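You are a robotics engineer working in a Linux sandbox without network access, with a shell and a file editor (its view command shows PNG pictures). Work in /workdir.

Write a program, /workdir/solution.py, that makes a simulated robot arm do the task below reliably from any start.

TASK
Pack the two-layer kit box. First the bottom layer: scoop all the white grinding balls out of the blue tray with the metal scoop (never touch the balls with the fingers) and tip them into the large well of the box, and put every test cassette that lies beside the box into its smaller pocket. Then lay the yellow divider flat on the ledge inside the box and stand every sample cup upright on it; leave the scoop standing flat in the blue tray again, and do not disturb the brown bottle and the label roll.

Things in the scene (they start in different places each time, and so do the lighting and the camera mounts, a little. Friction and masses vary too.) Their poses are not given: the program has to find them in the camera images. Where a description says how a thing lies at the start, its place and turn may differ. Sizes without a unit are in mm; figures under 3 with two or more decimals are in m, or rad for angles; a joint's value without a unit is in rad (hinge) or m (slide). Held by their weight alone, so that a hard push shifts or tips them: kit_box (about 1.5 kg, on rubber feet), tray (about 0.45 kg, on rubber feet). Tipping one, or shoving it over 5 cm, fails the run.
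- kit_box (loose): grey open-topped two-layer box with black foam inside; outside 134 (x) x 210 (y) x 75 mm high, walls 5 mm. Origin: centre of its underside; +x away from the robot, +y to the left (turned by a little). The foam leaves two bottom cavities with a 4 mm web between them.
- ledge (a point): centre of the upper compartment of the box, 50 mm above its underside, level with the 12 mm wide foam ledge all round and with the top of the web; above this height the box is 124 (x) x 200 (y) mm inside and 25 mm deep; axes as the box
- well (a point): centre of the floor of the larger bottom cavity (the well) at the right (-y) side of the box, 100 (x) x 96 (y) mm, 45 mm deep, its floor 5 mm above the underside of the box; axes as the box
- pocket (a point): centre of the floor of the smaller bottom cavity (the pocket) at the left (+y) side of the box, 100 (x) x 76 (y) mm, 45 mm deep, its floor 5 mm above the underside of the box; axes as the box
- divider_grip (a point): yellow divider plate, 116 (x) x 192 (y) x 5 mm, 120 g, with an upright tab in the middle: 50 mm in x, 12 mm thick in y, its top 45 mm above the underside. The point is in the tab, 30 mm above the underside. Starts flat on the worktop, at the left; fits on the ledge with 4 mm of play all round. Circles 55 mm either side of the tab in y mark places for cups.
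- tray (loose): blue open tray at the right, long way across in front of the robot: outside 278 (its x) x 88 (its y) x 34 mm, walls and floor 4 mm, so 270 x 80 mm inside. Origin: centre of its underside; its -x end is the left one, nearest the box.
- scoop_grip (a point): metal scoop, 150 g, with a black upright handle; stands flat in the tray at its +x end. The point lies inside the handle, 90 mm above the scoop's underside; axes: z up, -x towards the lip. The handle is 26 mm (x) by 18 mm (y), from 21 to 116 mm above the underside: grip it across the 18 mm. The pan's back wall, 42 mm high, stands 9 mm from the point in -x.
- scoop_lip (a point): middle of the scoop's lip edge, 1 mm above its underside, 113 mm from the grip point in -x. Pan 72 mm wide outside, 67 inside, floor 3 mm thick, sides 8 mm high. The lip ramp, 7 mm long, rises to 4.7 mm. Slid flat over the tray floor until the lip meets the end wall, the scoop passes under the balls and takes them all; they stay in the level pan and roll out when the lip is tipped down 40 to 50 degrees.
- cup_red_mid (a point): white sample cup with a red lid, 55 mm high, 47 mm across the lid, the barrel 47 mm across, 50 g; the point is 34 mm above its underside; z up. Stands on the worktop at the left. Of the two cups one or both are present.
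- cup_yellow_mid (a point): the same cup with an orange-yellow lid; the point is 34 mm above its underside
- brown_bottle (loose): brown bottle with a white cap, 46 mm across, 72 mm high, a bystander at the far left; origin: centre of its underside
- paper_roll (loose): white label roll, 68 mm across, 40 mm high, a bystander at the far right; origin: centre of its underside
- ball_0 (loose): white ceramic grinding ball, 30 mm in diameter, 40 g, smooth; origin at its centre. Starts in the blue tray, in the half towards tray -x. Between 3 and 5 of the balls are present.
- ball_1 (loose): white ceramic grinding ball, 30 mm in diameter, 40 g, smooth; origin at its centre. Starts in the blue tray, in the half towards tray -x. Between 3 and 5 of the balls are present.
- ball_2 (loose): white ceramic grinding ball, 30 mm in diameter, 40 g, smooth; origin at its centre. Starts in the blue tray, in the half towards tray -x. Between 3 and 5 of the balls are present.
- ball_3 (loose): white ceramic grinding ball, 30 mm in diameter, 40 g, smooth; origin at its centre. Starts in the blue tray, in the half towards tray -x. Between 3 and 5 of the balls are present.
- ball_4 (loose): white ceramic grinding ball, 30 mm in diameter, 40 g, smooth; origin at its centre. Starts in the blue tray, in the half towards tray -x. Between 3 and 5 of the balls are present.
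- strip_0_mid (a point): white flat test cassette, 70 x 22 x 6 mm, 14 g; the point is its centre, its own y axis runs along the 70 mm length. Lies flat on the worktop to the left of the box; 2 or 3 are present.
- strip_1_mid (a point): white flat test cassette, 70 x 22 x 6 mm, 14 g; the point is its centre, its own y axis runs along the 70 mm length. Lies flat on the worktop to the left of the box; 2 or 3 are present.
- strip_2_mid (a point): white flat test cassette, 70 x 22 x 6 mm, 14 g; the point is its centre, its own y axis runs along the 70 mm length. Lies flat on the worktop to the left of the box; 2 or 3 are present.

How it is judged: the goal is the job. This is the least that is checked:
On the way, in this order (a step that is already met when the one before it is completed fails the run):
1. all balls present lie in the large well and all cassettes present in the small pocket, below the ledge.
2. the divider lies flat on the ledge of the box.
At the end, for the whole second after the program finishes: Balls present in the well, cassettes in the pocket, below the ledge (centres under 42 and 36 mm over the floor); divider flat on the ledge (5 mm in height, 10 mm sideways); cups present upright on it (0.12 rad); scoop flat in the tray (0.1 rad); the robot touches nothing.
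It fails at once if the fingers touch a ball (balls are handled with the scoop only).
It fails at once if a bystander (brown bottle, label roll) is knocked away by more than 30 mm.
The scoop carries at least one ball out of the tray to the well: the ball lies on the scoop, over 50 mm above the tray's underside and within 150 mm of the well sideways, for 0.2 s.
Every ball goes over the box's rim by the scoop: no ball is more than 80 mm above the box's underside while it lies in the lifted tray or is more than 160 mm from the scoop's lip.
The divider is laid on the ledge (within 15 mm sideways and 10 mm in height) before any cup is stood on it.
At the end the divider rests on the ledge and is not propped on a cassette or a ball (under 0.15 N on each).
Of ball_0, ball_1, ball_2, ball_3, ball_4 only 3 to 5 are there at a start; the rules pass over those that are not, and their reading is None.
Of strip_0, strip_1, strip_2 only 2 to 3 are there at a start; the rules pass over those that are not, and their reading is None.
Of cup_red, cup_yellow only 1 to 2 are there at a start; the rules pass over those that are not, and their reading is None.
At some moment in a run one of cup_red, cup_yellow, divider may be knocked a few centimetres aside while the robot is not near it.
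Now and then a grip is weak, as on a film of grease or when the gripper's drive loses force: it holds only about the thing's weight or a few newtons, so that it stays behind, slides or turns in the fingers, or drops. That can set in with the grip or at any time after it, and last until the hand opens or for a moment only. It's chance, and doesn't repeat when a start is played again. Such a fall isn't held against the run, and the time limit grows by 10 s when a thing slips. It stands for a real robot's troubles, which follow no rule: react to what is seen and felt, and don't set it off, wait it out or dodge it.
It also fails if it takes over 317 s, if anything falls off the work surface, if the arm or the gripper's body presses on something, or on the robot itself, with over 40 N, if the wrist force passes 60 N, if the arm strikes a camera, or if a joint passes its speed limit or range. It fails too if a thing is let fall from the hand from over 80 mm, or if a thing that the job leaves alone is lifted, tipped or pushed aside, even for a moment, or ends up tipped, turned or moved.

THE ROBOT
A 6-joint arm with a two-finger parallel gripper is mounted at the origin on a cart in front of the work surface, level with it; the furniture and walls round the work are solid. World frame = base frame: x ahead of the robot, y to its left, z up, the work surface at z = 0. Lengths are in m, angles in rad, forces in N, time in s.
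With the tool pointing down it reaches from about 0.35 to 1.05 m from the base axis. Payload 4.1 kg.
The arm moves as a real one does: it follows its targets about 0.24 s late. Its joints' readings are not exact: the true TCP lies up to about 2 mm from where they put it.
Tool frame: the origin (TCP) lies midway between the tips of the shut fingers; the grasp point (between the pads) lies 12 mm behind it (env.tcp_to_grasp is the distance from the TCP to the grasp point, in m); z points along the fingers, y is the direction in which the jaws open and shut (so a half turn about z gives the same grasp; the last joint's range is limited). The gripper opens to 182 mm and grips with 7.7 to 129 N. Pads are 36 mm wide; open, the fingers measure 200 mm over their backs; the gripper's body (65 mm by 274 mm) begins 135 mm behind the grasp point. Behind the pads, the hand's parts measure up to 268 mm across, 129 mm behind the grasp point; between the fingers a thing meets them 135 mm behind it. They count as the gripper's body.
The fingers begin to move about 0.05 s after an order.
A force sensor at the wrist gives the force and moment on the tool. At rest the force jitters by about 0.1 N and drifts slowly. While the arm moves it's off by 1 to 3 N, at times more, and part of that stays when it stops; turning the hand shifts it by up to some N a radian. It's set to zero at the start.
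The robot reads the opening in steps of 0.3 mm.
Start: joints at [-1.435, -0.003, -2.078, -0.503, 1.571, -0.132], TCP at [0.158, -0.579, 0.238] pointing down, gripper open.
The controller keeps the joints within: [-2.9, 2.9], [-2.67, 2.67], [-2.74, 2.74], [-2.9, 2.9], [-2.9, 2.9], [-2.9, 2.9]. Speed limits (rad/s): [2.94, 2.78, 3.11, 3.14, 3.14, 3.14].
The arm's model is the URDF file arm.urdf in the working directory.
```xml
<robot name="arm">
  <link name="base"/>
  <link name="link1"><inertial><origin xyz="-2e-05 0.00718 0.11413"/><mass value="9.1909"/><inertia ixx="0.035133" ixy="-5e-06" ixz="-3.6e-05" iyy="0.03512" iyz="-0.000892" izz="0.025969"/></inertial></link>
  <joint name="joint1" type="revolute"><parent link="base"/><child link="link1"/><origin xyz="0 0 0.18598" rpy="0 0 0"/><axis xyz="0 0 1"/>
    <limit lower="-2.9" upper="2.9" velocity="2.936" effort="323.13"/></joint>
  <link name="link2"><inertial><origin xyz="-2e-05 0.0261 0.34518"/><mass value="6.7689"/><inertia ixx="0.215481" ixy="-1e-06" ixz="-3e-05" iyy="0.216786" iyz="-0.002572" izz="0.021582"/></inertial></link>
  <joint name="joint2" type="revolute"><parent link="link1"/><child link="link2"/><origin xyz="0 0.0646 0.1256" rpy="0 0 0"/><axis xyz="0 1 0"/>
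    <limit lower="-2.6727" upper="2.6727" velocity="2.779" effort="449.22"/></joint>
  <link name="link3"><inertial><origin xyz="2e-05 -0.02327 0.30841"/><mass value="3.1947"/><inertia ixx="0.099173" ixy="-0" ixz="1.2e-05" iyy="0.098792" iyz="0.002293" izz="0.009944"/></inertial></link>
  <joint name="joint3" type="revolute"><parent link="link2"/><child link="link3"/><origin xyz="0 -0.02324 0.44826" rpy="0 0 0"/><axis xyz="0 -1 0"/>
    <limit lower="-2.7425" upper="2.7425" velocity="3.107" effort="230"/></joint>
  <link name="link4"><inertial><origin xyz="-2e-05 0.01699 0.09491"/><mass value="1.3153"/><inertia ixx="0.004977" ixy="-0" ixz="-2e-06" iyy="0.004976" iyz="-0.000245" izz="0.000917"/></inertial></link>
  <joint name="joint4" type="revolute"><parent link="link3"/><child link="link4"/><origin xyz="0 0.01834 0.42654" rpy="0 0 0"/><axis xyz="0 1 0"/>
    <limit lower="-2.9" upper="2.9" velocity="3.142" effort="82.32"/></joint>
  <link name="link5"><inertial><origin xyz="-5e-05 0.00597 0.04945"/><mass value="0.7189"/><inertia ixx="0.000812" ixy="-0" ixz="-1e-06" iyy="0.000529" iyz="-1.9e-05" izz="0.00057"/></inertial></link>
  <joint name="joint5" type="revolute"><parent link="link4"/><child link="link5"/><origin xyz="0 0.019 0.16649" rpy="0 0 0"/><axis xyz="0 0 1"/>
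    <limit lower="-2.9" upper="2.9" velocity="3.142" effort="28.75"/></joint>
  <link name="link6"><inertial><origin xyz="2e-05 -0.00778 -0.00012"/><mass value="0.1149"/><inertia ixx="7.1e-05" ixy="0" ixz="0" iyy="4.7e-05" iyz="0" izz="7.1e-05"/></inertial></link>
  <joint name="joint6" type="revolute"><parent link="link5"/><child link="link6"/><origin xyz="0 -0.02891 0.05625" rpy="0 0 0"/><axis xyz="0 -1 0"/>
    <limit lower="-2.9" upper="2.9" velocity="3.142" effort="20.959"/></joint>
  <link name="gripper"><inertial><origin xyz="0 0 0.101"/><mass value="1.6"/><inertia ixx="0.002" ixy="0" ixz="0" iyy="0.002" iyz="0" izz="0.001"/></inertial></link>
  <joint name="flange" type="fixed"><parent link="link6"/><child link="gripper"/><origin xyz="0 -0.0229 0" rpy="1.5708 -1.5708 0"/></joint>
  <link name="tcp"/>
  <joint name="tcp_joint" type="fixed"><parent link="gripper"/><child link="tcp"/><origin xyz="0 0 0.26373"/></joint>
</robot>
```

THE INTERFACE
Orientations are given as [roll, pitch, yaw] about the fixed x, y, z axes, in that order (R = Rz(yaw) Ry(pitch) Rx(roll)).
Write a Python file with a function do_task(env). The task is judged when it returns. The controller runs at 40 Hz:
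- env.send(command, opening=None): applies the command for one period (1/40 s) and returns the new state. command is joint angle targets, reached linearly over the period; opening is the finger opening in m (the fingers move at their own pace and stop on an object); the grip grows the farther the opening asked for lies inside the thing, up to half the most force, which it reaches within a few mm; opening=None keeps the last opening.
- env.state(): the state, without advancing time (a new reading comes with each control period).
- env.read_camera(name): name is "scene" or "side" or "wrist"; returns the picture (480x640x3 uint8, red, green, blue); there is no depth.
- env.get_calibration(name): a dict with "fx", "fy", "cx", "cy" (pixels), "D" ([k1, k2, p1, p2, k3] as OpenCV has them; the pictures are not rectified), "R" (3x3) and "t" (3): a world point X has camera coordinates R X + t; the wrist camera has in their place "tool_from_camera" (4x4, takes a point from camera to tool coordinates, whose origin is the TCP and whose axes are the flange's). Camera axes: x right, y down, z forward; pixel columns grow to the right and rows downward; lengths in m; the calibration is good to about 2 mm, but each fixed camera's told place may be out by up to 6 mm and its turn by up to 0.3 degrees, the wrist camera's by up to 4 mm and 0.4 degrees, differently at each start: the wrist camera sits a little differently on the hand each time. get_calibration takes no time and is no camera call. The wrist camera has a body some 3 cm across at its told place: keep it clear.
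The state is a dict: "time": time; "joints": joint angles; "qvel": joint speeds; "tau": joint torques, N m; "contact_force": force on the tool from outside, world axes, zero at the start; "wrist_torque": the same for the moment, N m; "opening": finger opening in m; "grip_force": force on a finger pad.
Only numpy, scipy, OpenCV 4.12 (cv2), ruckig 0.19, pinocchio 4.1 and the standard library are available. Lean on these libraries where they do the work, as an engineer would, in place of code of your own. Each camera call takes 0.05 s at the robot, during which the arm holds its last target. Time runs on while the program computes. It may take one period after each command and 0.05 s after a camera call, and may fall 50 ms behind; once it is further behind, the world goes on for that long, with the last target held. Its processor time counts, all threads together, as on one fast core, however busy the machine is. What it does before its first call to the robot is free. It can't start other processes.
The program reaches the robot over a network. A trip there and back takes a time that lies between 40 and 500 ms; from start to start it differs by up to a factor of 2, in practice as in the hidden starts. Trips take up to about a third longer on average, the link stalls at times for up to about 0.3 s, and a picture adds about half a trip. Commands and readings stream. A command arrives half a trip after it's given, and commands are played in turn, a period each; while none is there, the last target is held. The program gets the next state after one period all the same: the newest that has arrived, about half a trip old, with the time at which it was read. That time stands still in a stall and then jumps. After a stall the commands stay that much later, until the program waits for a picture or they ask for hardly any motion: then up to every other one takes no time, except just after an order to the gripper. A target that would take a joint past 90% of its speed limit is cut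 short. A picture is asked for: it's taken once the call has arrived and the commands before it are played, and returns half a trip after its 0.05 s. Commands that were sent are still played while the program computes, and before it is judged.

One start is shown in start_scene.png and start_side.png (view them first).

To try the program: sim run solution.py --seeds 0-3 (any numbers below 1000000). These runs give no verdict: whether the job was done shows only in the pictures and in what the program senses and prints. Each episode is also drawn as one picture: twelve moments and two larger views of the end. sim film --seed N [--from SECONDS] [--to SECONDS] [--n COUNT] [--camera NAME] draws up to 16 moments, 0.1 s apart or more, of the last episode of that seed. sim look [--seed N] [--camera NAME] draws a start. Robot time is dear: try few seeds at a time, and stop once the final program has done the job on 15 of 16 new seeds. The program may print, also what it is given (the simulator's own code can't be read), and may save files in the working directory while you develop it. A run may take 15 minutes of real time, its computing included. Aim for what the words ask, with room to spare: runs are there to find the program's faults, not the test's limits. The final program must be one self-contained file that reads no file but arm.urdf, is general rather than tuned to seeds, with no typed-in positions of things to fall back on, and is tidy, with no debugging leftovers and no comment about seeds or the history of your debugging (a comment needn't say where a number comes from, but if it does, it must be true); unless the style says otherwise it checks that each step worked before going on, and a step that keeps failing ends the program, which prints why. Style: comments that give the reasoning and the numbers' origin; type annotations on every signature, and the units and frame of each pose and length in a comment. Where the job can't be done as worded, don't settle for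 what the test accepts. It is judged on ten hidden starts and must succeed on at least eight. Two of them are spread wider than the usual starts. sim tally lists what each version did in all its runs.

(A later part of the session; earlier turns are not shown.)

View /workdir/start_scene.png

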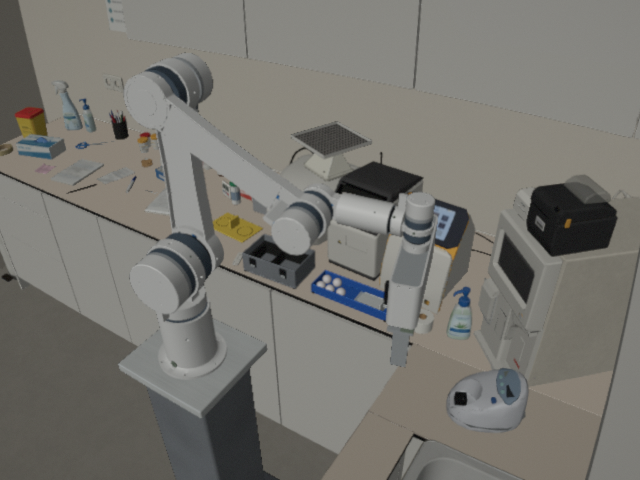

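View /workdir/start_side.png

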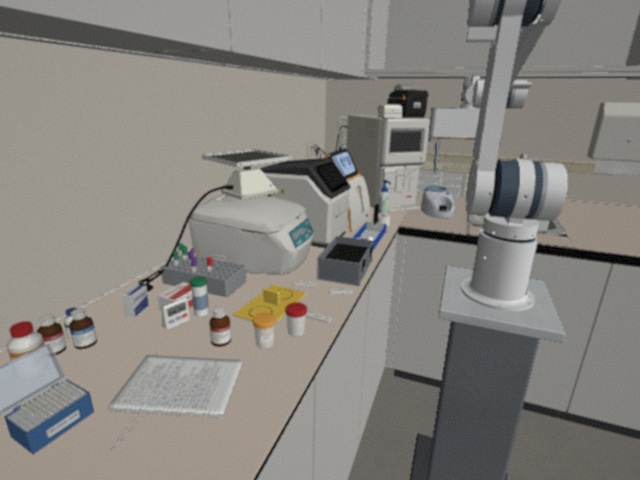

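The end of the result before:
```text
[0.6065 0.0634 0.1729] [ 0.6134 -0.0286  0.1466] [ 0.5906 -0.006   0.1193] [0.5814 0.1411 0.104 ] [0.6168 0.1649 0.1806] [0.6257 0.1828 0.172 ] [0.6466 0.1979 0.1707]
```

```bash
cd /workdir; cat > dev/t.py <<'E'
from lib import *
from scipy.optimize import least_squares
from scipy.signal import lfilter
np.set_printoptions(precision=3,suppress=True,linewidth=150)
for f in ('p1_52248','s5','s8','s11'):
  d=pickle.load(open('dev/%s.pkl'%f,'rb'));L=d['log']
  Q=np.array([q for q,s in L]);Y=np.array([s['joints'] for q,s in L]);t=np.array([s['time'] for q,s in L])
  # segments between pictures
  cuts=[0]+[i+1 for i in np.where(np.diff(t)>0.17)[0]]+[len(L)]
  print(f)
  for a,b in list(zip(cuts[:-1],cuts[1:]))[:12]:
    if b-a<60: continue
    tc=t[a:b].mean()+(np.arange(b-a)-(b-a-1)/2)/40;out=[]
    for j in range(6):
      if np.ptp(Q[a:b,j])<.03: out.append('      -      ');continue
      def r(p):
        al=np.exp(-.025/p[1]);y=lfilter([1-al],[1,-al],Q[a:b,j]-Q[a,j])+Q[a,j]
        return np.interp(t[a:b]-p[0],tc,y)-Y[a:b,j]
      s=least_squares(r,[.2,.1],bounds=([0,.001],[1,1]));out.append('%.2f %.2f %4.1f'%(*s.x,1e3*np.abs(s.fun).max()))
    print(' | '.join(out))
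E
python dev/t.py
```

```text
p1_52248
0.37 0.11  4.0 | 0.40 0.09  2.9 | 0.43 0.09 11.4 | 0.38 0.12  5.5 |       -       | 0.34 0.13  4.8
0.46 0.00  6.5 | 0.45 0.00  3.6 | 0.33 0.13  0.4 | 0.32 0.14  0.6 | 0.34 0.12  3.6 | 0.32 0.14  0.5
0.36 0.12  0.2 | 0.39 0.09  4.5 | 0.45 0.04  6.5 |       -       | 0.34 0.15  0.8 | 0.34 0.14  0.5
0.33 0.14  7.7 | 0.32 0.13  5.4 | 0.33 0.13  7.6 | 0.31 0.19  1.7 | 0.39 0.13  4.3 | 0.30 0.16  4.4
0.29 0.18  7.7 | 0.40 0.11  6.9 | 0.36 0.13  9.9 | 0.48 0.14  3.1 | 0.28 0.20  2.5 | 0.28 0.19  6.9
0.50 0.00  5.7 | 0.34 0.12  0.6 | 0.33 0.13  0.2 | 0.47 0.00  4.6 |       -       | 0.47 0.00  3.0
0.59 0.04 185.5 | 0.56 0.06 86.4 | 0.55 0.08 120.9 | 0.54 0.09 34.4 |       -       | 0.56 0.07 181.4
0.51 0.00  5.2 | 0.36 0.11  0.7 | 0.37 0.09  6.6 | 0.34 0.13  5.9 |       -       | 0.39 0.09  3.2
      -       | 0.62 0.14 67.7 | 0.63 0.27 40.9 | 0.61 0.13 99.3 |       -       | 0.63 0.05 569.3
s5
0.52 0.11 43.1 | 0.54 0.08 45.0 | 0.53 0.11 33.6 | 0.49 0.15 11.3 |       -       | 0.44 0.14 19.8
0.31 0.13  1.9 | 0.33 0.12  4.9 | 0.31 0.12  9.1 | 0.28 0.33  4.5 |       -       | 0.29 0.14  4.4
0.28 0.13  1.8 | 0.29 0.12  1.7 | 0.28 0.13  0.7 |       -       |       -       | 0.26 0.14  1.6
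      -       | 0.29 0.15  4.4 | 0.30 0.13  6.6 | 0.28 0.15  5.5 |       -       |       -      
0.29 0.13  0.9 | 0.31 0.12  4.3 | 0.29 0.13  4.4 | 0.29 0.15  5.4 |       -       | 0.28 0.14  3.3
      -       |       -       |       -       |       -       |       -       | 0.25 0.17 14.2
s8
0.27 0.12  3.8 | 0.28 0.10  3.8 | 0.28 0.12 10.1 | 0.26 0.14  2.8 |       -       | 0.25 0.14  4.5
0.25 0.13  1.9 | 0.27 0.12  4.9 | 0.26 0.12  9.2 | 0.22 0.33  4.6 |       -       | 0.23 0.14  4.3
0.25 0.13  2.7 | 0.26 0.13  1.9 | 0.25 0.14  1.9 |       -       |       -       | 0.23 0.15  2.1
      -       | 0.24 0.16  4.3 | 0.24 0.14  7.7 | 0.22 0.16  6.2 |       -       |       -      
0.22 0.19  1.2 | 0.28 0.13  3.9 | 0.24 0.16  0.7 | 0.40 0.00  3.4 |       -       | 0.23 0.18  4.7
      -       |       -       |       -       |       -       |       -       | 0.19 0.20 19.3
s11
0.33 0.12  4.3 | 0.34 0.10  5.4 | 0.33 0.12 11.2 | 0.33 0.15  6.5 |       -       | 0.31 0.15  4.1
0.52 0.11 67.3 | 0.54 0.11 43.8 | 0.53 0.10 32.2 | 0.51 0.34 11.7 |       -       | 0.50 0.13 67.2
0.32 0.13  1.7 | 0.32 0.12  1.7 | 0.32 0.13  1.2 |       -       |       -       | 0.30 0.14  1.5
      -       | 0.33 0.16  4.4 | 0.33 0.13  4.9 | 0.31 0.15  4.3 |       -       |       -      
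0.31 0.15  4.8 | 0.31 0.15  4.1 | 0.29 0.15  4.4 | 0.32 0.17  4.7 |       -       | 0.29 0.16  8.6
      -       |       -       |       -       |       -       |       -       | 0.31 0.22 31.9
```

```bash
cd /workdir; cat > dev/plot.py <<'E'
import numpy as np,cv2
COL=[(200,0,0),(0,150,0),(0,0,220),(0,150,200),(200,0,200),(150,150,0),(0,0,0)]
def plot(t,Ys,w=1500,h=260,title=''):
    Ys=np.asarray(Ys).reshape(len(t),-1);im=np.full((h,w,3),255,'u1');lo,hi=Ys.min(),Ys.max()+1e-9
    X=lambda x:(50+(x-t[0])/(t[-1]-t[0])*(w-60)).astype(int);Yy=lambda y:(h-15-(y-lo)/(hi-lo)*(h-30)).astype(int)
    for v in np.linspace(lo,hi,6): y=int(Yy(v));cv2.line(im,(50,y),(w,y),(225,)*3);cv2.putText(im,'%.2f'%v,(0,y),0,.38,(0,0,0))
    for v in np.arange(np.ceil(t[0]),t[-1],max(1,int((t[-1]-t[0])/25))): x=int(X(v));cv2.line(im,(x,0),(x,h),(225,)*3);cv2.putText(im,'%d'%v,(x,h-2),0,.38,(0,0,0))
    for k in range(Ys.shape[1]):cv2.polylines(im,[np.c_[X(t),Yy(Ys[:,k])].astype('i4')],False,COL[k],1,16)
    cv2.putText(im,title,(60,12),0,.5,(0,0,0));return im
E
cat > dev/t.py <<'E'
from lib import *
from plot import plot
from scipy.signal import lfilter
d=pickle.load(open('dev/p1_52248.pkl','rb'));L=d['log'][:640]
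Q=np.array([q for q,s in L]);Y=np.array([s['joints'] for q,s in L]);t=np.array([s['time'] for q,s in L]);tau=np.array([s['tau'] for q,s in L])
cuts=[0]+[i+1 for i in np.where(np.diff(t)>0.17)[0]]+[len(L)]
E=[];
for a,b in zip(cuts[:-1],cuts[1:]):
    tc=t[a:b].mean()+(np.arange(b-a)-(b-a-1)/2)/40;al=np.exp(-.025/.13)
    y=lfilter([1-al],[1,-al],Q[a:b]-Q[a],axis=0)+Q[a]
    E.append(Y[a:b]-np.array([np.interp(t[a:b]-.33,tc,y[:,j]) for j in range(6)]).T)
E=np.vstack(E).clip(-.02,.02)
cv2.imwrite('dev/z.png',np.vstack([plot(t,np.gradient(Q,axis=0)*40,title='cmd vel'),plot(t,np.array([s['qvel'] for q,s in L]).clip(-.15,.15),h=400,title='vel'),plot(t,E*1e3,h=400,title='err mrad')]))
E
python dev/t.py
```

View /workdir/dev/z.png

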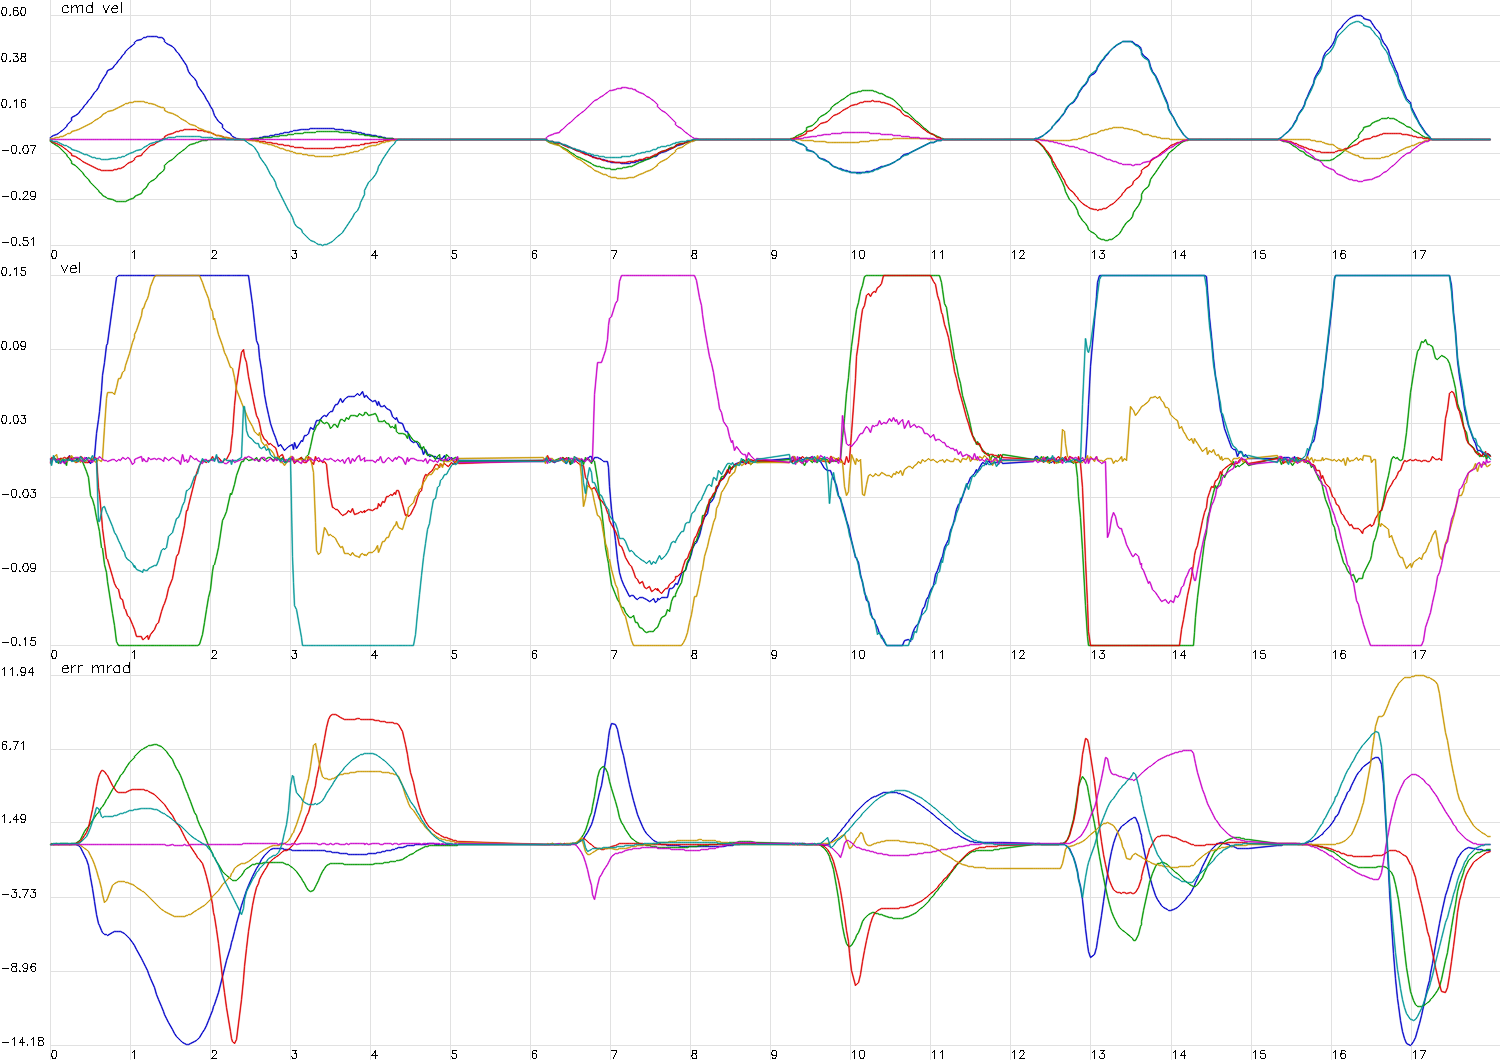

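```bash
cd /workdir; cat > dev/a_head.py <<'E'
"""Pack the two-layer kit box: balls and cassettes below, then the divider, then the cups.

Everything is found with the wrist camera. Colour gives a rough place, a fit of the thing's known
edges gives the exact one, and the camera's seat on the hand is refined from several views of the
box. Each step ends with a look or a touch that shows whether it worked.

The scoop and the divider are not gripped across their thin sides, because the hand's 274 mm long
body would then run into the instruments behind them (see `grip_scoop` and `lift_divider`).

Units are m, rad, N and s. A pose is a 4x4 matrix, world-from-thing unless its comment says
otherwise. The world frame is the robot's base frame, with the worktop at z = 0.
"""
from __future__ import annotations

from dataclasses import dataclass
from itertools import product
from typing import Any, Callable, Iterable, Sequence

import cv2
import numpy as np
import pinocchio as pin
import ruckig
from scipy.ndimage import map_coordinates
from scipy.optimize import least_squares

Array = np.ndarray
Feature = Callable[[Array], Array]  # RGB picture -> one channel in which a thing is bright

# Sizes from the task description, in m, each in the thing's own frame (origin: middle of its underside).
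BOX_SIZE, BOX_HEIGHT = (0.134, 0.210), 0.075
BOX_FLOOR, LEDGE_HEIGHT = 0.005, 0.050
WELL_Y, WELL_SIZE = -0.040, (0.100, 0.096)  # the centres follow from the 12 mm ledge and 4 mm web
POCKET_Y, POCKET_SIZE = 0.050, (0.100, 0.076)
TRAY_SIZE, TRAY_HEIGHT, TRAY_WALL = (0.278, 0.088), 0.034, 0.004
DIVIDER_SIZE, DIVIDER_THICKNESS = (0.116, 0.192), 0.005
TAB_SIZE, TAB_HEIGHT, CUP_PLACE_Y = (0.050, 0.012), 0.045, 0.055
CASSETTE_SIZE, CASSETTE_THICKNESS = (0.022, 0.070), 0.006
CUP_RADIUS, CUP_HEIGHT = 0.0235, 0.055
BOTTLE_RADIUS = 0.023
BALL_RADIUS = 0.015
# The scoop's origin is on its underside, straight below the grip point; -x is towards the lip.
LIP_X, HEEL_X, PAN_WIDTH, PAN_SIDE_HEIGHT = -0.113, -0.009, 0.072, 0.008
HANDLE_SIZE, HANDLE_TOP = (0.026, 0.018), 0.116
# The hand, in m in the tool frame.
FULL_OPENING, PAD_WIDTH = 0.182, 0.036
BODY_SIZE, BODY_BEHIND_TCP = (0.065, 0.274), 0.147
FINGER_THICKNESS = 0.012  # 9 mm at the tip; the pictures show about 12 mm at 50 mm above it

# The fixed cell, in m in the world frame, triangulated from wrist pictures.
BENCH_EDGE_X = 0.365
# Outline (x, y) of the centrifuge behind the box, at the height where the hand's body passes it.
CENTRIFUGE = np.array([[0.595, -0.07], [0.595, 0.15], [0.615, 0.18], [0.645, 0.20], [0.90, 0.22], [0.90, -0.07]])


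class StepFailed(Exception):
    """A step did not work; the message says why."""


# ---------------------------------------------------------------- geometry

def frame(x: float = 0.0, y: float = 0.0, z: float = 0.0, yaw: float = 0.0, pitch: float = 0.0) -> Array:
    """Pose with its origin at (x, y, z) m, pitched about its y axis and turned about z (rad)."""
    return pin.SE3(pin.rpy.rpyToMatrix(0.0, pitch, yaw), np.array([x, y, z], float)).homogeneous


def hand_down(x: float, y: float, z: float, yaw: float = 0.0) -> Array:
    """Pose of the tool pointing down at (x, y, z) m; `yaw` is the heading of its camera side, tool +x."""
    return frame(x, y, z, yaw) @ np.diag([1.0, -1.0, -1.0, 1.0])


def raised(pose: Array, height: float) -> Array:
    """The pose moved up by `height` m."""
    return frame(z=height) @ pose


def at_height(pose: Array, z: float) -> Array:
    """The pose moved vertically to world height `z` m."""
    return raised(pose, z - pose[2, 3])


def heading(pose: Array) -> float:
    """Direction of the pose's x axis about z, in rad."""
    return float(np.arctan2(pose[1, 0], pose[0, 0]))


def slant(pose: Array) -> float:
    """Angle between the pose's z axis and the vertical, in rad."""
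    return float(np.arccos(min(1.0, abs(pose[2, 2]))))


def half_turn_towards(yaw: float, target: float) -> float:
    """`yaw` plus the whole number of half turns that brings it nearest to `target` (rad)."""
    return target + (yaw - target + np.pi / 2) % np.pi - np.pi / 2


def transform(pose: Array, points: Array) -> Array:
    """Points (..., 3) of the pose's own frame, in its parent frame."""
    return np.asarray(points) @ pose[:3, :3].T + pose[:3, 3]


def relative(parent: Array, pose: Array) -> Array:
    """The pose as seen from the frame `parent`."""
    return np.linalg.solve(parent, pose)


def nudged(pose: Array, twist: Array) -> Array:
    """The pose moved by a twist (3 shifts in m, 3 turns in rad) of its own frame."""
    return pose @ pin.exp6(twist).homogeneous


def rectangle(size: Sequence[float], x: float = 0.0, y: float = 0.0) -> Array:
    """Corners (4, 2), anticlockwise, of a rectangle of `size` m centred on (x, y)."""
    return np.array([[1, -1], [1, 1], [-1, 1], [-1, -1]]) * np.array(size) / 2 + [x, y]


def circle(radius: float) -> Array:
    """Corners (32, 2), anticlockwise, of a polygon that stands for a circle of `radius` m."""
    angles = np.linspace(0, 2 * np.pi, 32, endpoint=False)
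    return radius * np.c_[np.cos(angles), np.sin(angles)]


def prism(polygon: Array, bottom: float, top: float) -> Array:
    """Corners (2n, 3) of the upright prism on a polygon, between two heights in m."""
    return np.array([[x, y, z] for z in (bottom, top) for x, y in polygon])


def footprint(pose: Array, polygon: Array) -> Array:
    """World (x, y) corners of a polygon drawn in the pose's xy plane."""
    return polygon @ pose[:2, :2].T + pose[:2, 3]


def gap(first: Array, second: Array) -> float:
    """Widest gap in m between two convex polygons across any of their sides; negative if they overlap."""
    sides = np.vstack([np.roll(polygon, 1, axis=0) - polygon for polygon in (first, second)])
    normals = sides[:, ::-1] * [1, -1] / np.linalg.norm(sides, axis=1, keepdims=True)
    a, b = first @ normals.T, second @ normals.T
    return float(np.maximum(a.min(0) - b.max(0), b.min(0) - a.max(0)).max())


E
cat > dev/b_vision.py <<'E'
# ---------------------------------------------------------------- pictures

@dataclass
class Plan:
    """A picture redrawn as seen from straight above, true to scale on one level plane."""

    rgb: Array  # columns run along the plane's x axis, rows along its y axis
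    seen: Array  # False where the hand hides the plane or the picture ends
    from_pixel: Array  # 4x4, takes (column, row, 0) to world m
    scale: float  # m per pixel

    def point(self, column: float, row: float) -> Array:
        """World point in m under a pixel."""
        return transform(self.from_pixel, [column, row, 0.0])

    def rectangle_around(self, pixels: Array) -> tuple[Array, float, float]:
        """Smallest rectangle round the pixels: its pose with y along the long side, its width and length in m."""
        corners = np.array([self.point(*corner) for corner in cv2.boxPoints(cv2.minAreaRect(pixels))])
        short, long = sorted([corners[1] - corners[0], corners[2] - corners[1]], key=np.linalg.norm)
        yaw = half_turn_towards(np.arctan2(long[1], long[0]) - np.pi / 2, 0.0)
        return frame(*corners.mean(0)[:2], 0.0, yaw), float(np.linalg.norm(short)), float(np.linalg.norm(long))

    def kernel(self, polygon: Array) -> Array:
        """Mask of a polygon (m, about its own origin) in a window that reaches 50 mm each way."""
        half = round(0.050 / self.scale)
        mask = np.zeros((2 * half + 1, 2 * half + 1), np.float32)
        return cv2.fillConvexPoly(mask, np.round((polygon / self.scale + half) * 16).astype(np.int32), 1.0, shift=4)


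class Lens:
    """The wrist camera's pinhole model and its seat on the hand."""

    def __init__(self, calibration: dict[str, Any]) -> None:
        self.matrix = np.array([[calibration["fx"], 0, calibration["cx"]],
                                [0, calibration["fy"], calibration["cy"]], [0, 0, 1]], float)
        self.seat = np.array(calibration["tool_from_camera"], float)  # tool-from-camera pose
        self.rectify = cv2.initUndistortRectifyMap(self.matrix, np.array(calibration["D"], float), None,
                                                   self.matrix, (640, 480), cv2.CV_32FC1)

    def project(self, camera: Array, points: Array) -> Array:
        """Pixels (n, 2) of points (n, 3) that are given in the same frame as the pose `camera`."""
        rays = (points - camera[:3, 3]) @ camera[:3, :3] @ self.matrix.T
        return rays[:, :2] / np.maximum(rays[:, 2:], 1e-3)


class View:
    """A rectified wrist picture with the tool pose and finger opening (m) at which it was taken."""

    def __init__(self, lens: Lens, picture: Array, tool: Array, opening: float) -> None:
        self.lens, self.tool = lens, tool
        self.rgb = cv2.remap(picture, *lens.rectify, cv2.INTER_LINEAR).astype(np.float32)
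        self.seen = np.zeros(picture.shape[:2], np.uint8)
        self.seen[4:-4, 4:-4] = 1
        # The hand's own parts are masked out, grown by 4 mm for the doubt in the camera's seat.
        self.hide(tool, prism(rectangle((BODY_SIZE[0] + 0.008, BODY_SIZE[1])), -BODY_BEHIND_TCP - 0.03, -0.128))
        for side in (-1, 1):
            tip = rectangle((PAD_WIDTH + 0.004, 0.015), 0.0, side * (opening / 2 + 0.0045))
            root = rectangle((PAD_WIDTH + 0.008, 0.026), 0.0, side * (opening / 2 + 0.009))
            self.hide(tool, np.vstack([prism(tip, 0.0, 0.002), prism(root, -BODY_BEHIND_TCP, -0.135)]))

    @property
    def camera(self) -> Array:
        """World pose of the camera."""
        return self.tool @ self.lens.seat

    def project(self, points: Array) -> Array:
        """Pixels (n, 2) of world points (n, 3)."""
        return self.lens.project(self.camera, points)

    def hide(self, pose: Array, corners: Array) -> None:
        """Mask out the convex body with these corners (m, in the frame `pose`)."""
        pixels = self.project(transform(pose, corners)).round().astype(np.int32)
        cv2.fillConvexPoly(self.seen, cv2.convexHull(pixels), 0)

    def plan(self, plane: Array, size: Sequence[float], scale: float = 0.001) -> Plan:
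        """The patch of `size` m round the origin of the pose `plane`, at `scale` m per pixel."""
        from_pixel = plane @ frame(-size[0] / 2, -size[1] / 2) @ np.diag([scale, scale, scale, 1.0])
        homography = self.lens.matrix @ relative(self.camera, from_pixel)[:3, [0, 1, 3]]
        shape = (round(size[0] / scale) + 1, round(size[1] / scale) + 1)
        rgb = cv2.warpPerspective(self.rgb, homography, shape, flags=cv2.INTER_LINEAR | cv2.WARP_INVERSE_MAP)
        seen = cv2.warpPerspective(self.seen, homography, shape, flags=cv2.INTER_NEAREST | cv2.WARP_INVERSE_MAP)
        return Plan(rgb, seen > 0, from_pixel, scale)

    def bench(self, z: float) -> Plan:
        """The front 360 mm of the bench, 330 mm either side of the hand, on the level `z` m."""
        return self.plan(frame(BENCH_EDGE_X + 0.18, self.tool[1, 3], z), (0.36, 0.66), 0.0015)


def blobs(mask: Array) -> list[Array]:
    """Outer contours (pixels) of a mask's patches, largest first, without specks."""
    mask = cv2.morphologyEx(mask.astype(np.uint8), cv2.MORPH_OPEN, np.ones((2, 2), np.uint8), anchor=(0, 0))
    contours = cv2.findContours(mask, cv2.RETR_EXTERNAL, cv2.CHAIN_APPROX_NONE)[0]
    return sorted((c for c in contours if len(c) > 20), key=cv2.contourArea, reverse=True)


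def coverage(mask: Array, kernel: Array) -> Array:
    """For every pixel, the share of the kernel laid there that the mask fills."""
    return cv2.filter2D(mask.astype(np.float32), -1, kernel / kernel.sum(), borderType=cv2.BORDER_CONSTANT)


def peaks(score: Array, least: float, spacing: float) -> list[tuple[int, int]]:
    """(column, row) of the score's maxima above `least`, best first, at least `spacing` pixels apart."""
    score, found = score.copy(), []
    while score.max() > least:
        found.append(cv2.minMaxLoc(score)[3])
        cv2.circle(score, found[-1], round(spacing), -1.0, -1)
    return found


# ---------------------------------------------------------------- edge fitting

@dataclass
class Outline:
    """Points along edges at which `feature` falls off towards the outside; m, in the thing's frame.

    An upright face shows its top edge or its bottom edge as the outline, depending on the side of
    the face that the camera is on. `heights` holds the edge's height for a camera inside and outside.
    """

    points: Array  # (n, 2)
    normals: Array  # (n, 2), outwards
    heights: tuple[float, float]
    feature: Feature

    @staticmethod
    def along(polygon: Array, heights: tuple[float, float], feature: Feature,
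              sides: Iterable[int] | None = None) -> Outline:
        """Points about 3 mm apart on an anticlockwise polygon's sides, clear of its rounded corners."""
        points, normals = [], []
        for side in range(len(polygon)) if sides is None else sides:
            start, step = polygon[side], polygon[(side + 1) % len(polygon)] - polygon[side]
            length = np.linalg.norm(step)
            shares = np.linspace(0.004 / length, 1 - 0.004 / length, int(length / 0.003)) if length > 0.01 else [0.5]
            points += [start + share * step for share in shares]
            normals += [np.array([step[1], -step[0]]) / length] * len(shares)
        return Outline(np.array(points), np.array(normals), heights, feature)


@dataclass
class Matches:
    """Model points paired with the edges found near them in one view."""

    view: View
    points: Array  # (n, 3) m, in the thing's frame
    pixels: Array  # (n, 2), where the edge was found
    normals: Array  # (n, 2), across the edge in the picture
    sought: int  # number of model points that were in sight

    def errors(self, pose: Array, seat: Array) -> Array:
        """Distances in pixels from the edges, for a world pose of the thing and a tool-from-camera pose."""
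        pixels = self.view.lens.project(self.view.tool @ seat, transform(pose, self.points))
        return ((pixels - self.pixels) * self.normals).sum(1)


def match_edges(view: View, outline: Outline, pose: Array, reach: float) -> Matches:
    """Find the steepest fall of the outline's feature within `reach` pixels across each point in sight."""
    eye = relative(pose, view.camera)[:2, 3]
    outside = ((eye - outline.points) * outline.normals).sum(1) > 0
    points = np.c_[outline.points, np.where(outside, outline.heights[1], outline.heights[0])]
    along = np.c_[-outline.normals[:, 1], outline.normals[:, 0], np.zeros(len(points))]
    pixels = view.project(transform(pose, points))
    tangents = view.project(transform(pose, points + 0.001 * along)) - pixels
    normals = tangents[:, ::-1] * [-1, 1] / np.linalg.norm(tangents, axis=1, keepdims=True)

    offsets = np.arange(-reach - 1.5, reach + 1.6, 0.5)
    samples = (pixels[:, None] + offsets[:, None] * normals[:, None]).transpose(2, 0, 1)[::-1]
    in_sight = map_coordinates(view.seen, samples, order=0).all(1)
    colours = np.stack([map_coordinates(view.rgb[..., k], samples, order=1) for k in range(3)], -1)
    profile = outline.feature(colours)
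    fall = profile[:, :-4] - profile[:, 4:]  # over 2 pixels, about the width of the picture's blur
    best = fall[:, 1:-1].argmax(1) + 1
    before, peak, after = (fall[np.arange(len(best)), best + k] for k in (-1, 0, 1))
    vertex = np.clip(0.5 * (after - before) / np.maximum(2 * peak - before - after, 1e-6), -1, 1)
    found = pixels + (offsets[best + 2] + 0.5 * vertex)[:, None] * normals
    keep = in_sight & (peak > 6)  # grey levels; noise on plain surfaces stays below this
    return Matches(view, points[keep], found[keep], normals[keep], int(in_sight.sum()))


FLAT = (0, 1, 5)  # twist components of a thing that stands level: x, y and yaw
FREE = (0, 1, 2, 3, 4, 5)


def fit(view: View, model: Sequence[Outline], pose: Array, freedom: Sequence[int] = FLAT,
        reaches: Sequence[float] = (12, 5, 2.5)) -> tuple[Array, float]:
    """Refine a rough world pose on the model's edges. Also returns the share of edge points that agree."""
    axes = np.eye(6)[list(freedom)]
    agreement = 0.0
    for reach in reaches:
        matches = [match_edges(view, outline, pose, reach) for outline in model]
        if sum(len(m.points) for m in matches) < 12:
            return pose, 0.0

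        def errors(step: Array) -> Array:
            moved = nudged(pose, step @ axes)
            # The weak pull towards the start only holds directions that the edges in sight leave open.
            return np.concatenate([m.errors(moved, view.lens.seat) for m in matches] + [10 * step])

        result = least_squares(errors, np.zeros(len(axes)), loss="cauchy", f_scale=reach / 4, max_nfev=20)
        pose = nudged(pose, result.x @ axes)
        agreement = np.count_nonzero(np.abs(result.fun[:-len(axes)]) < 1.5) / sum(m.sought for m in matches)
    return pose, agreement


def refine_seat(lens: Lens, sightings: Sequence[tuple[Sequence[Outline], Array, Sequence[View]]]) -> list[Array]:
    """Correct the camera's seat so that each (model, rough pose, views) is one thing in all its views.

    Views with the hand turned either way show the seat's error with opposite signs, which is what
    tells it apart from the thing's place. Returns the things' world poses.
    """
    matches = [[match_edges(view, outline, own_pose, 2.5)
                for view in views for own_pose in [fit(view, model, pose, FREE)[0]] for outline in model]
               for model, pose, views in sightings]
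    doubt = np.repeat([0.004, np.radians(0.4)], 3)  # the stated bounds on the seat's error

    def poses(unknowns: Array) -> list[Array]:
        steps = unknowns[6:].reshape(-1, 3) @ np.eye(6)[list(FLAT)]
        return [nudged(pose, step) for (_, pose, _), step in zip(sightings, steps)]

    def errors(unknowns: Array) -> Array:
        seat = nudged(lens.seat, unknowns[:6])
        # Neighbouring edge points share their errors, so each counts for little against the prior.
        return np.concatenate([0.2 * m.errors(pose, seat) for pose, group in zip(poses(unknowns), matches)
                               for m in group] + [unknowns[:6] / doubt])

    rough = least_squares(errors, np.zeros(6 + 3 * len(sightings)), loss="soft_l1").x
    lens.seat = nudged(lens.seat, rough[:6])
    return poses(rough)


# ---------------------------------------------------------------- the things

def red_level(rgb: Array) -> Array:
    """Bright for white, grey and metal; dark for the blue tray and the black foam."""
    return rgb[..., 0]


def lack_of_red(rgb: Array) -> Array:
    """Bright for the blue tray against the worktop."""
    return -rgb[..., 0]


def blue_level(rgb: Array) -> Array:
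    """Bright for a white cassette against the beige worktop."""
    return rgb[..., 2]


def darkness(rgb: Array) -> Array:
    """Bright for the black handle against the tray and the pan."""
    return -rgb.max(-1)


def warmth(rgb: Array) -> Array:
    """Bright for the yellow divider and the red and orange lids against worktop, foam and grey."""
    return rgb[..., 0] - rgb[..., 2]


BOX = [Outline.along(rectangle(size, 0.0, y), (BOX_FLOOR, LEDGE_HEIGHT), red_level)
       for size, y in ((WELL_SIZE, WELL_Y), (POCKET_SIZE, POCKET_Y))]
TRAY = [Outline.along(rectangle(TRAY_SIZE), (TRAY_HEIGHT, 0.0), lack_of_red)]
PAN_SHAPE = rectangle((HEEL_X - LIP_X, PAN_WIDTH), (HEEL_X + LIP_X) / 2)
PAN = [Outline.along(PAN_SHAPE, (PAN_SIDE_HEIGHT, PAN_SIDE_HEIGHT), red_level, sides=(1, 3)),
       Outline.along(PAN_SHAPE, (0.001, 0.001), red_level, sides=(2,))]
HANDLE = [Outline.along(rectangle(HANDLE_SIZE), (HANDLE_TOP - 0.002, 0.021), darkness)]
DIVIDER = [Outline.along(rectangle(DIVIDER_SIZE), (DIVIDER_THICKNESS, DIVIDER_THICKNESS), warmth)]
CASSETTE = [Outline.along(rectangle(CASSETTE_SIZE), (CASSETTE_THICKNESS, CASSETTE_THICKNESS), blue_level)]
LID = [Outline.along(circle(CUP_RADIUS), (CUP_HEIGHT, CUP_HEIGHT - 0.004), warmth)]

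E
cat > dev/t.py <<'E'
import sys;sys.path.insert(0,'dev')
exec(open('dev/a_head.py').read()+open('dev/b_vision.py').read())
from lib import fk
import pickle
from mont import mont
np.set_printoptions(precision=4,suppress=True,linewidth=150)
def load(f):
    d=pickle.load(open('dev/%s.pkl'%f,'rb'));L=Lens(d['cal']['wrist'])
    return L,[View(L,s[1],fk(s[2]['joints']),s[2]['opening']) for s in d['shots'] if s[0]=='wrist']
def show(v,items=()):
    im=v.rgb.copy();im[v.seen==0]*=[1,.7,.7];im=im.astype('u1')
    for model,pose in items:
        for o in model:
            m=match_edges(v,o,pose,2.5)
            if len(m.points):
              for p in v.project(transform(pose,m.points)):cv2.circle(im,tuple((p*16).round().astype(int)),12,(0,255,0),-1,16,4)
    return im
P=lambda T:np.r_[T[:3,3]*1e3,np.degrees(pin.rpy.matrixToRpy(T[:3,:3]))].round(2)
E
cp dev/t.py dev/off.py; cat >> dev/t.py <<'E'
ims=[]
for f,b0,t0,bi,ti in [('p1_52248',frame(.465,.085,0,-.08),frame(.478,-.255,0,-np.pi/2+.04),[4,5,10,11,13],[0,1,12]),('s5',frame(.448,.07,0,-.04),frame(.445,-.25,0,-np.pi/2-.06),[1,4,5],[0])]:
    L,V=load(f);s0=L.seat.copy()
    b=fit(V[bi[0]],BOX,b0,reaches=(20,12,5,2.5))[0];t=fit(V[0],TRAY,t0,reaches=(20,12,5,2.5))[0]
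    for i in bi: r=fit(V[i],BOX,b);print(i,P(r[0]),r[1])
    b,t=refine_seat(L,[(BOX,b,[V[i] for i in bi]),(TRAY,t,[V[i] for i in ti])])
    print('seat',P(relative(s0,L.seat)),P(L.seat))
    for i in bi: r=fit(V[i],BOX,b);print(i,P(r[0]),r[1],P(fit(V[i],BOX,b,FREE)[0]))
    for i in ti: r=fit(V[i],TRAY,t);print(i,P(r[0]),r[1],P(fit(V[i],TRAY,t,(0,1,2,5))[0]))
    for i in ti:
        s,a=fit(V[i],PAN,t@frame(.112,0,.004),reaches=(12,5,2.5));h,a2=fit(V[i],HANDLE,s,(0,1));print('scoop',P(relative(t,s)),a,P(relative(s,h)),a2)
        ims.append(show(V[i],[(TRAY,t),(PAN,s),(HANDLE,h)]))
    ims+= [show(V[i],[(BOX,b)]) for i in bi[-2:]]
mont(ims,'dev/z.png')
E
python dev/t.py
```

View /workdir/dev/z.png

```text
4 [459.18  66.95   0.     0.     0.    -4.96] 0.9915254237288136
5 [458.85  66.47   0.     0.     0.    -5.09] 0.8008130081300813
10 [458.49  66.67   0.     0.     0.    -5.11] 0.8577235772357723
11 [460.39  63.04   0.     0.     0.    -5.06] 0.991869918699187
13 [458.59  67.81   0.     0.     0.    -5.05] 0.959349593495935
seat [-1.88 -3.96  2.43 -0.05  0.35  0.42] [  76.03   12.45 -241.35  -11.75    0.4    90.39]
4 [462.52  65.92   0.     0.     0.    -5.39] 0.9915254237288136 [462.18  65.95   2.68  -0.09   0.44  -5.39]
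5 [461.92  65.77   0.     0.     0.    -5.41] 0.9715447154471545 [462.    65.85   1.62   0.18   0.28  -5.41]
10 [461.71  65.8    0.     0.     0.    -5.4 ] 0.991869918699187 [461.82  65.74   1.22   0.46   0.53  -5.43]
11 [462.3   65.87   0.     0.     0.    -5.41] 0.991869918699187 [462.22  65.9    2.34   0.1   -0.74  -5.41]
13 [461.84  66.12   0.     0.     0.    -5.41] 0.991869918699187 [462.    66.06   2.09   0.52   0.36  -5.43]
0 [ 480.55 -269.04    0.      0.      0.    -88.05] 0.8801652892561983 [ 480.4  -268.15   -3.43    0.      0.    -88.03]
1 [ 480.39 -269.4     0.      0.      0.    -88.07] 0.9389312977099237 [ 480.81 -268.65   -2.82    0.      0.    -88.07]
12 [ 480.16 -269.      0.      0.      0.    -88.01] 0.989247311827957 [ 480.47 -268.17   -4.05    0.      0.    -88.04]
scoop [111.69   0.78   4.     0.     0.    -1.16] 1.0 [-0.49 -0.04  0.   -0.   -0.    0.  ] 0.7692307692307693
scoop [112.09   1.6    4.     0.     0.    -0.96] 1.0 [-0.55 -0.84  0.    0.    0.    0.  ] 0.6153846153846154
scoop [111.81   0.73   4.     0.     0.    -1.04] 1.0 [-0.  0.  0.  0.  0.  0.] 0.0
1 [458.24  52.35   0.     0.     0.    -2.27] 0.975609756097561
4 [457.22  49.33   0.     0.     0.    -2.36] 0.9804878048780488
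5 [456.61  55.04   0.     0.     0.    -2.28] 0.9845360824742269
seat [-0.06  4.72  3.14  0.34  0.03  0.02] [  67.38   14.27 -242.43  -11.37    0.01   90.06]
1 [456.08  52.19   0.     0.     0.    -2.28] 0.9715447154471545 [456.07  52.22  -0.16   0.49  -0.02  -2.34]
4 [456.92  52.02   0.     0.     0.    -2.33] 0.9853658536585366 [456.9   52.11   1.65   0.94  -0.12  -2.31]
5 [456.87  52.44   0.     0.     0.    -2.28] 0.9844559585492227 [456.89  52.35   0.66  -0.49   0.06  -2.27]
0 [ 434.19 -229.02    0.      0.      0.    -87.  ] 0.08264462809917356 [ 431.57 -223.73   45.82    0.      0.    -93.69]
scoop [94.83 -8.91  4.   -0.   -0.    2.65] 0.42857142857142855 [-0.  0.  0. -0. -0.  0.] 0.0
```

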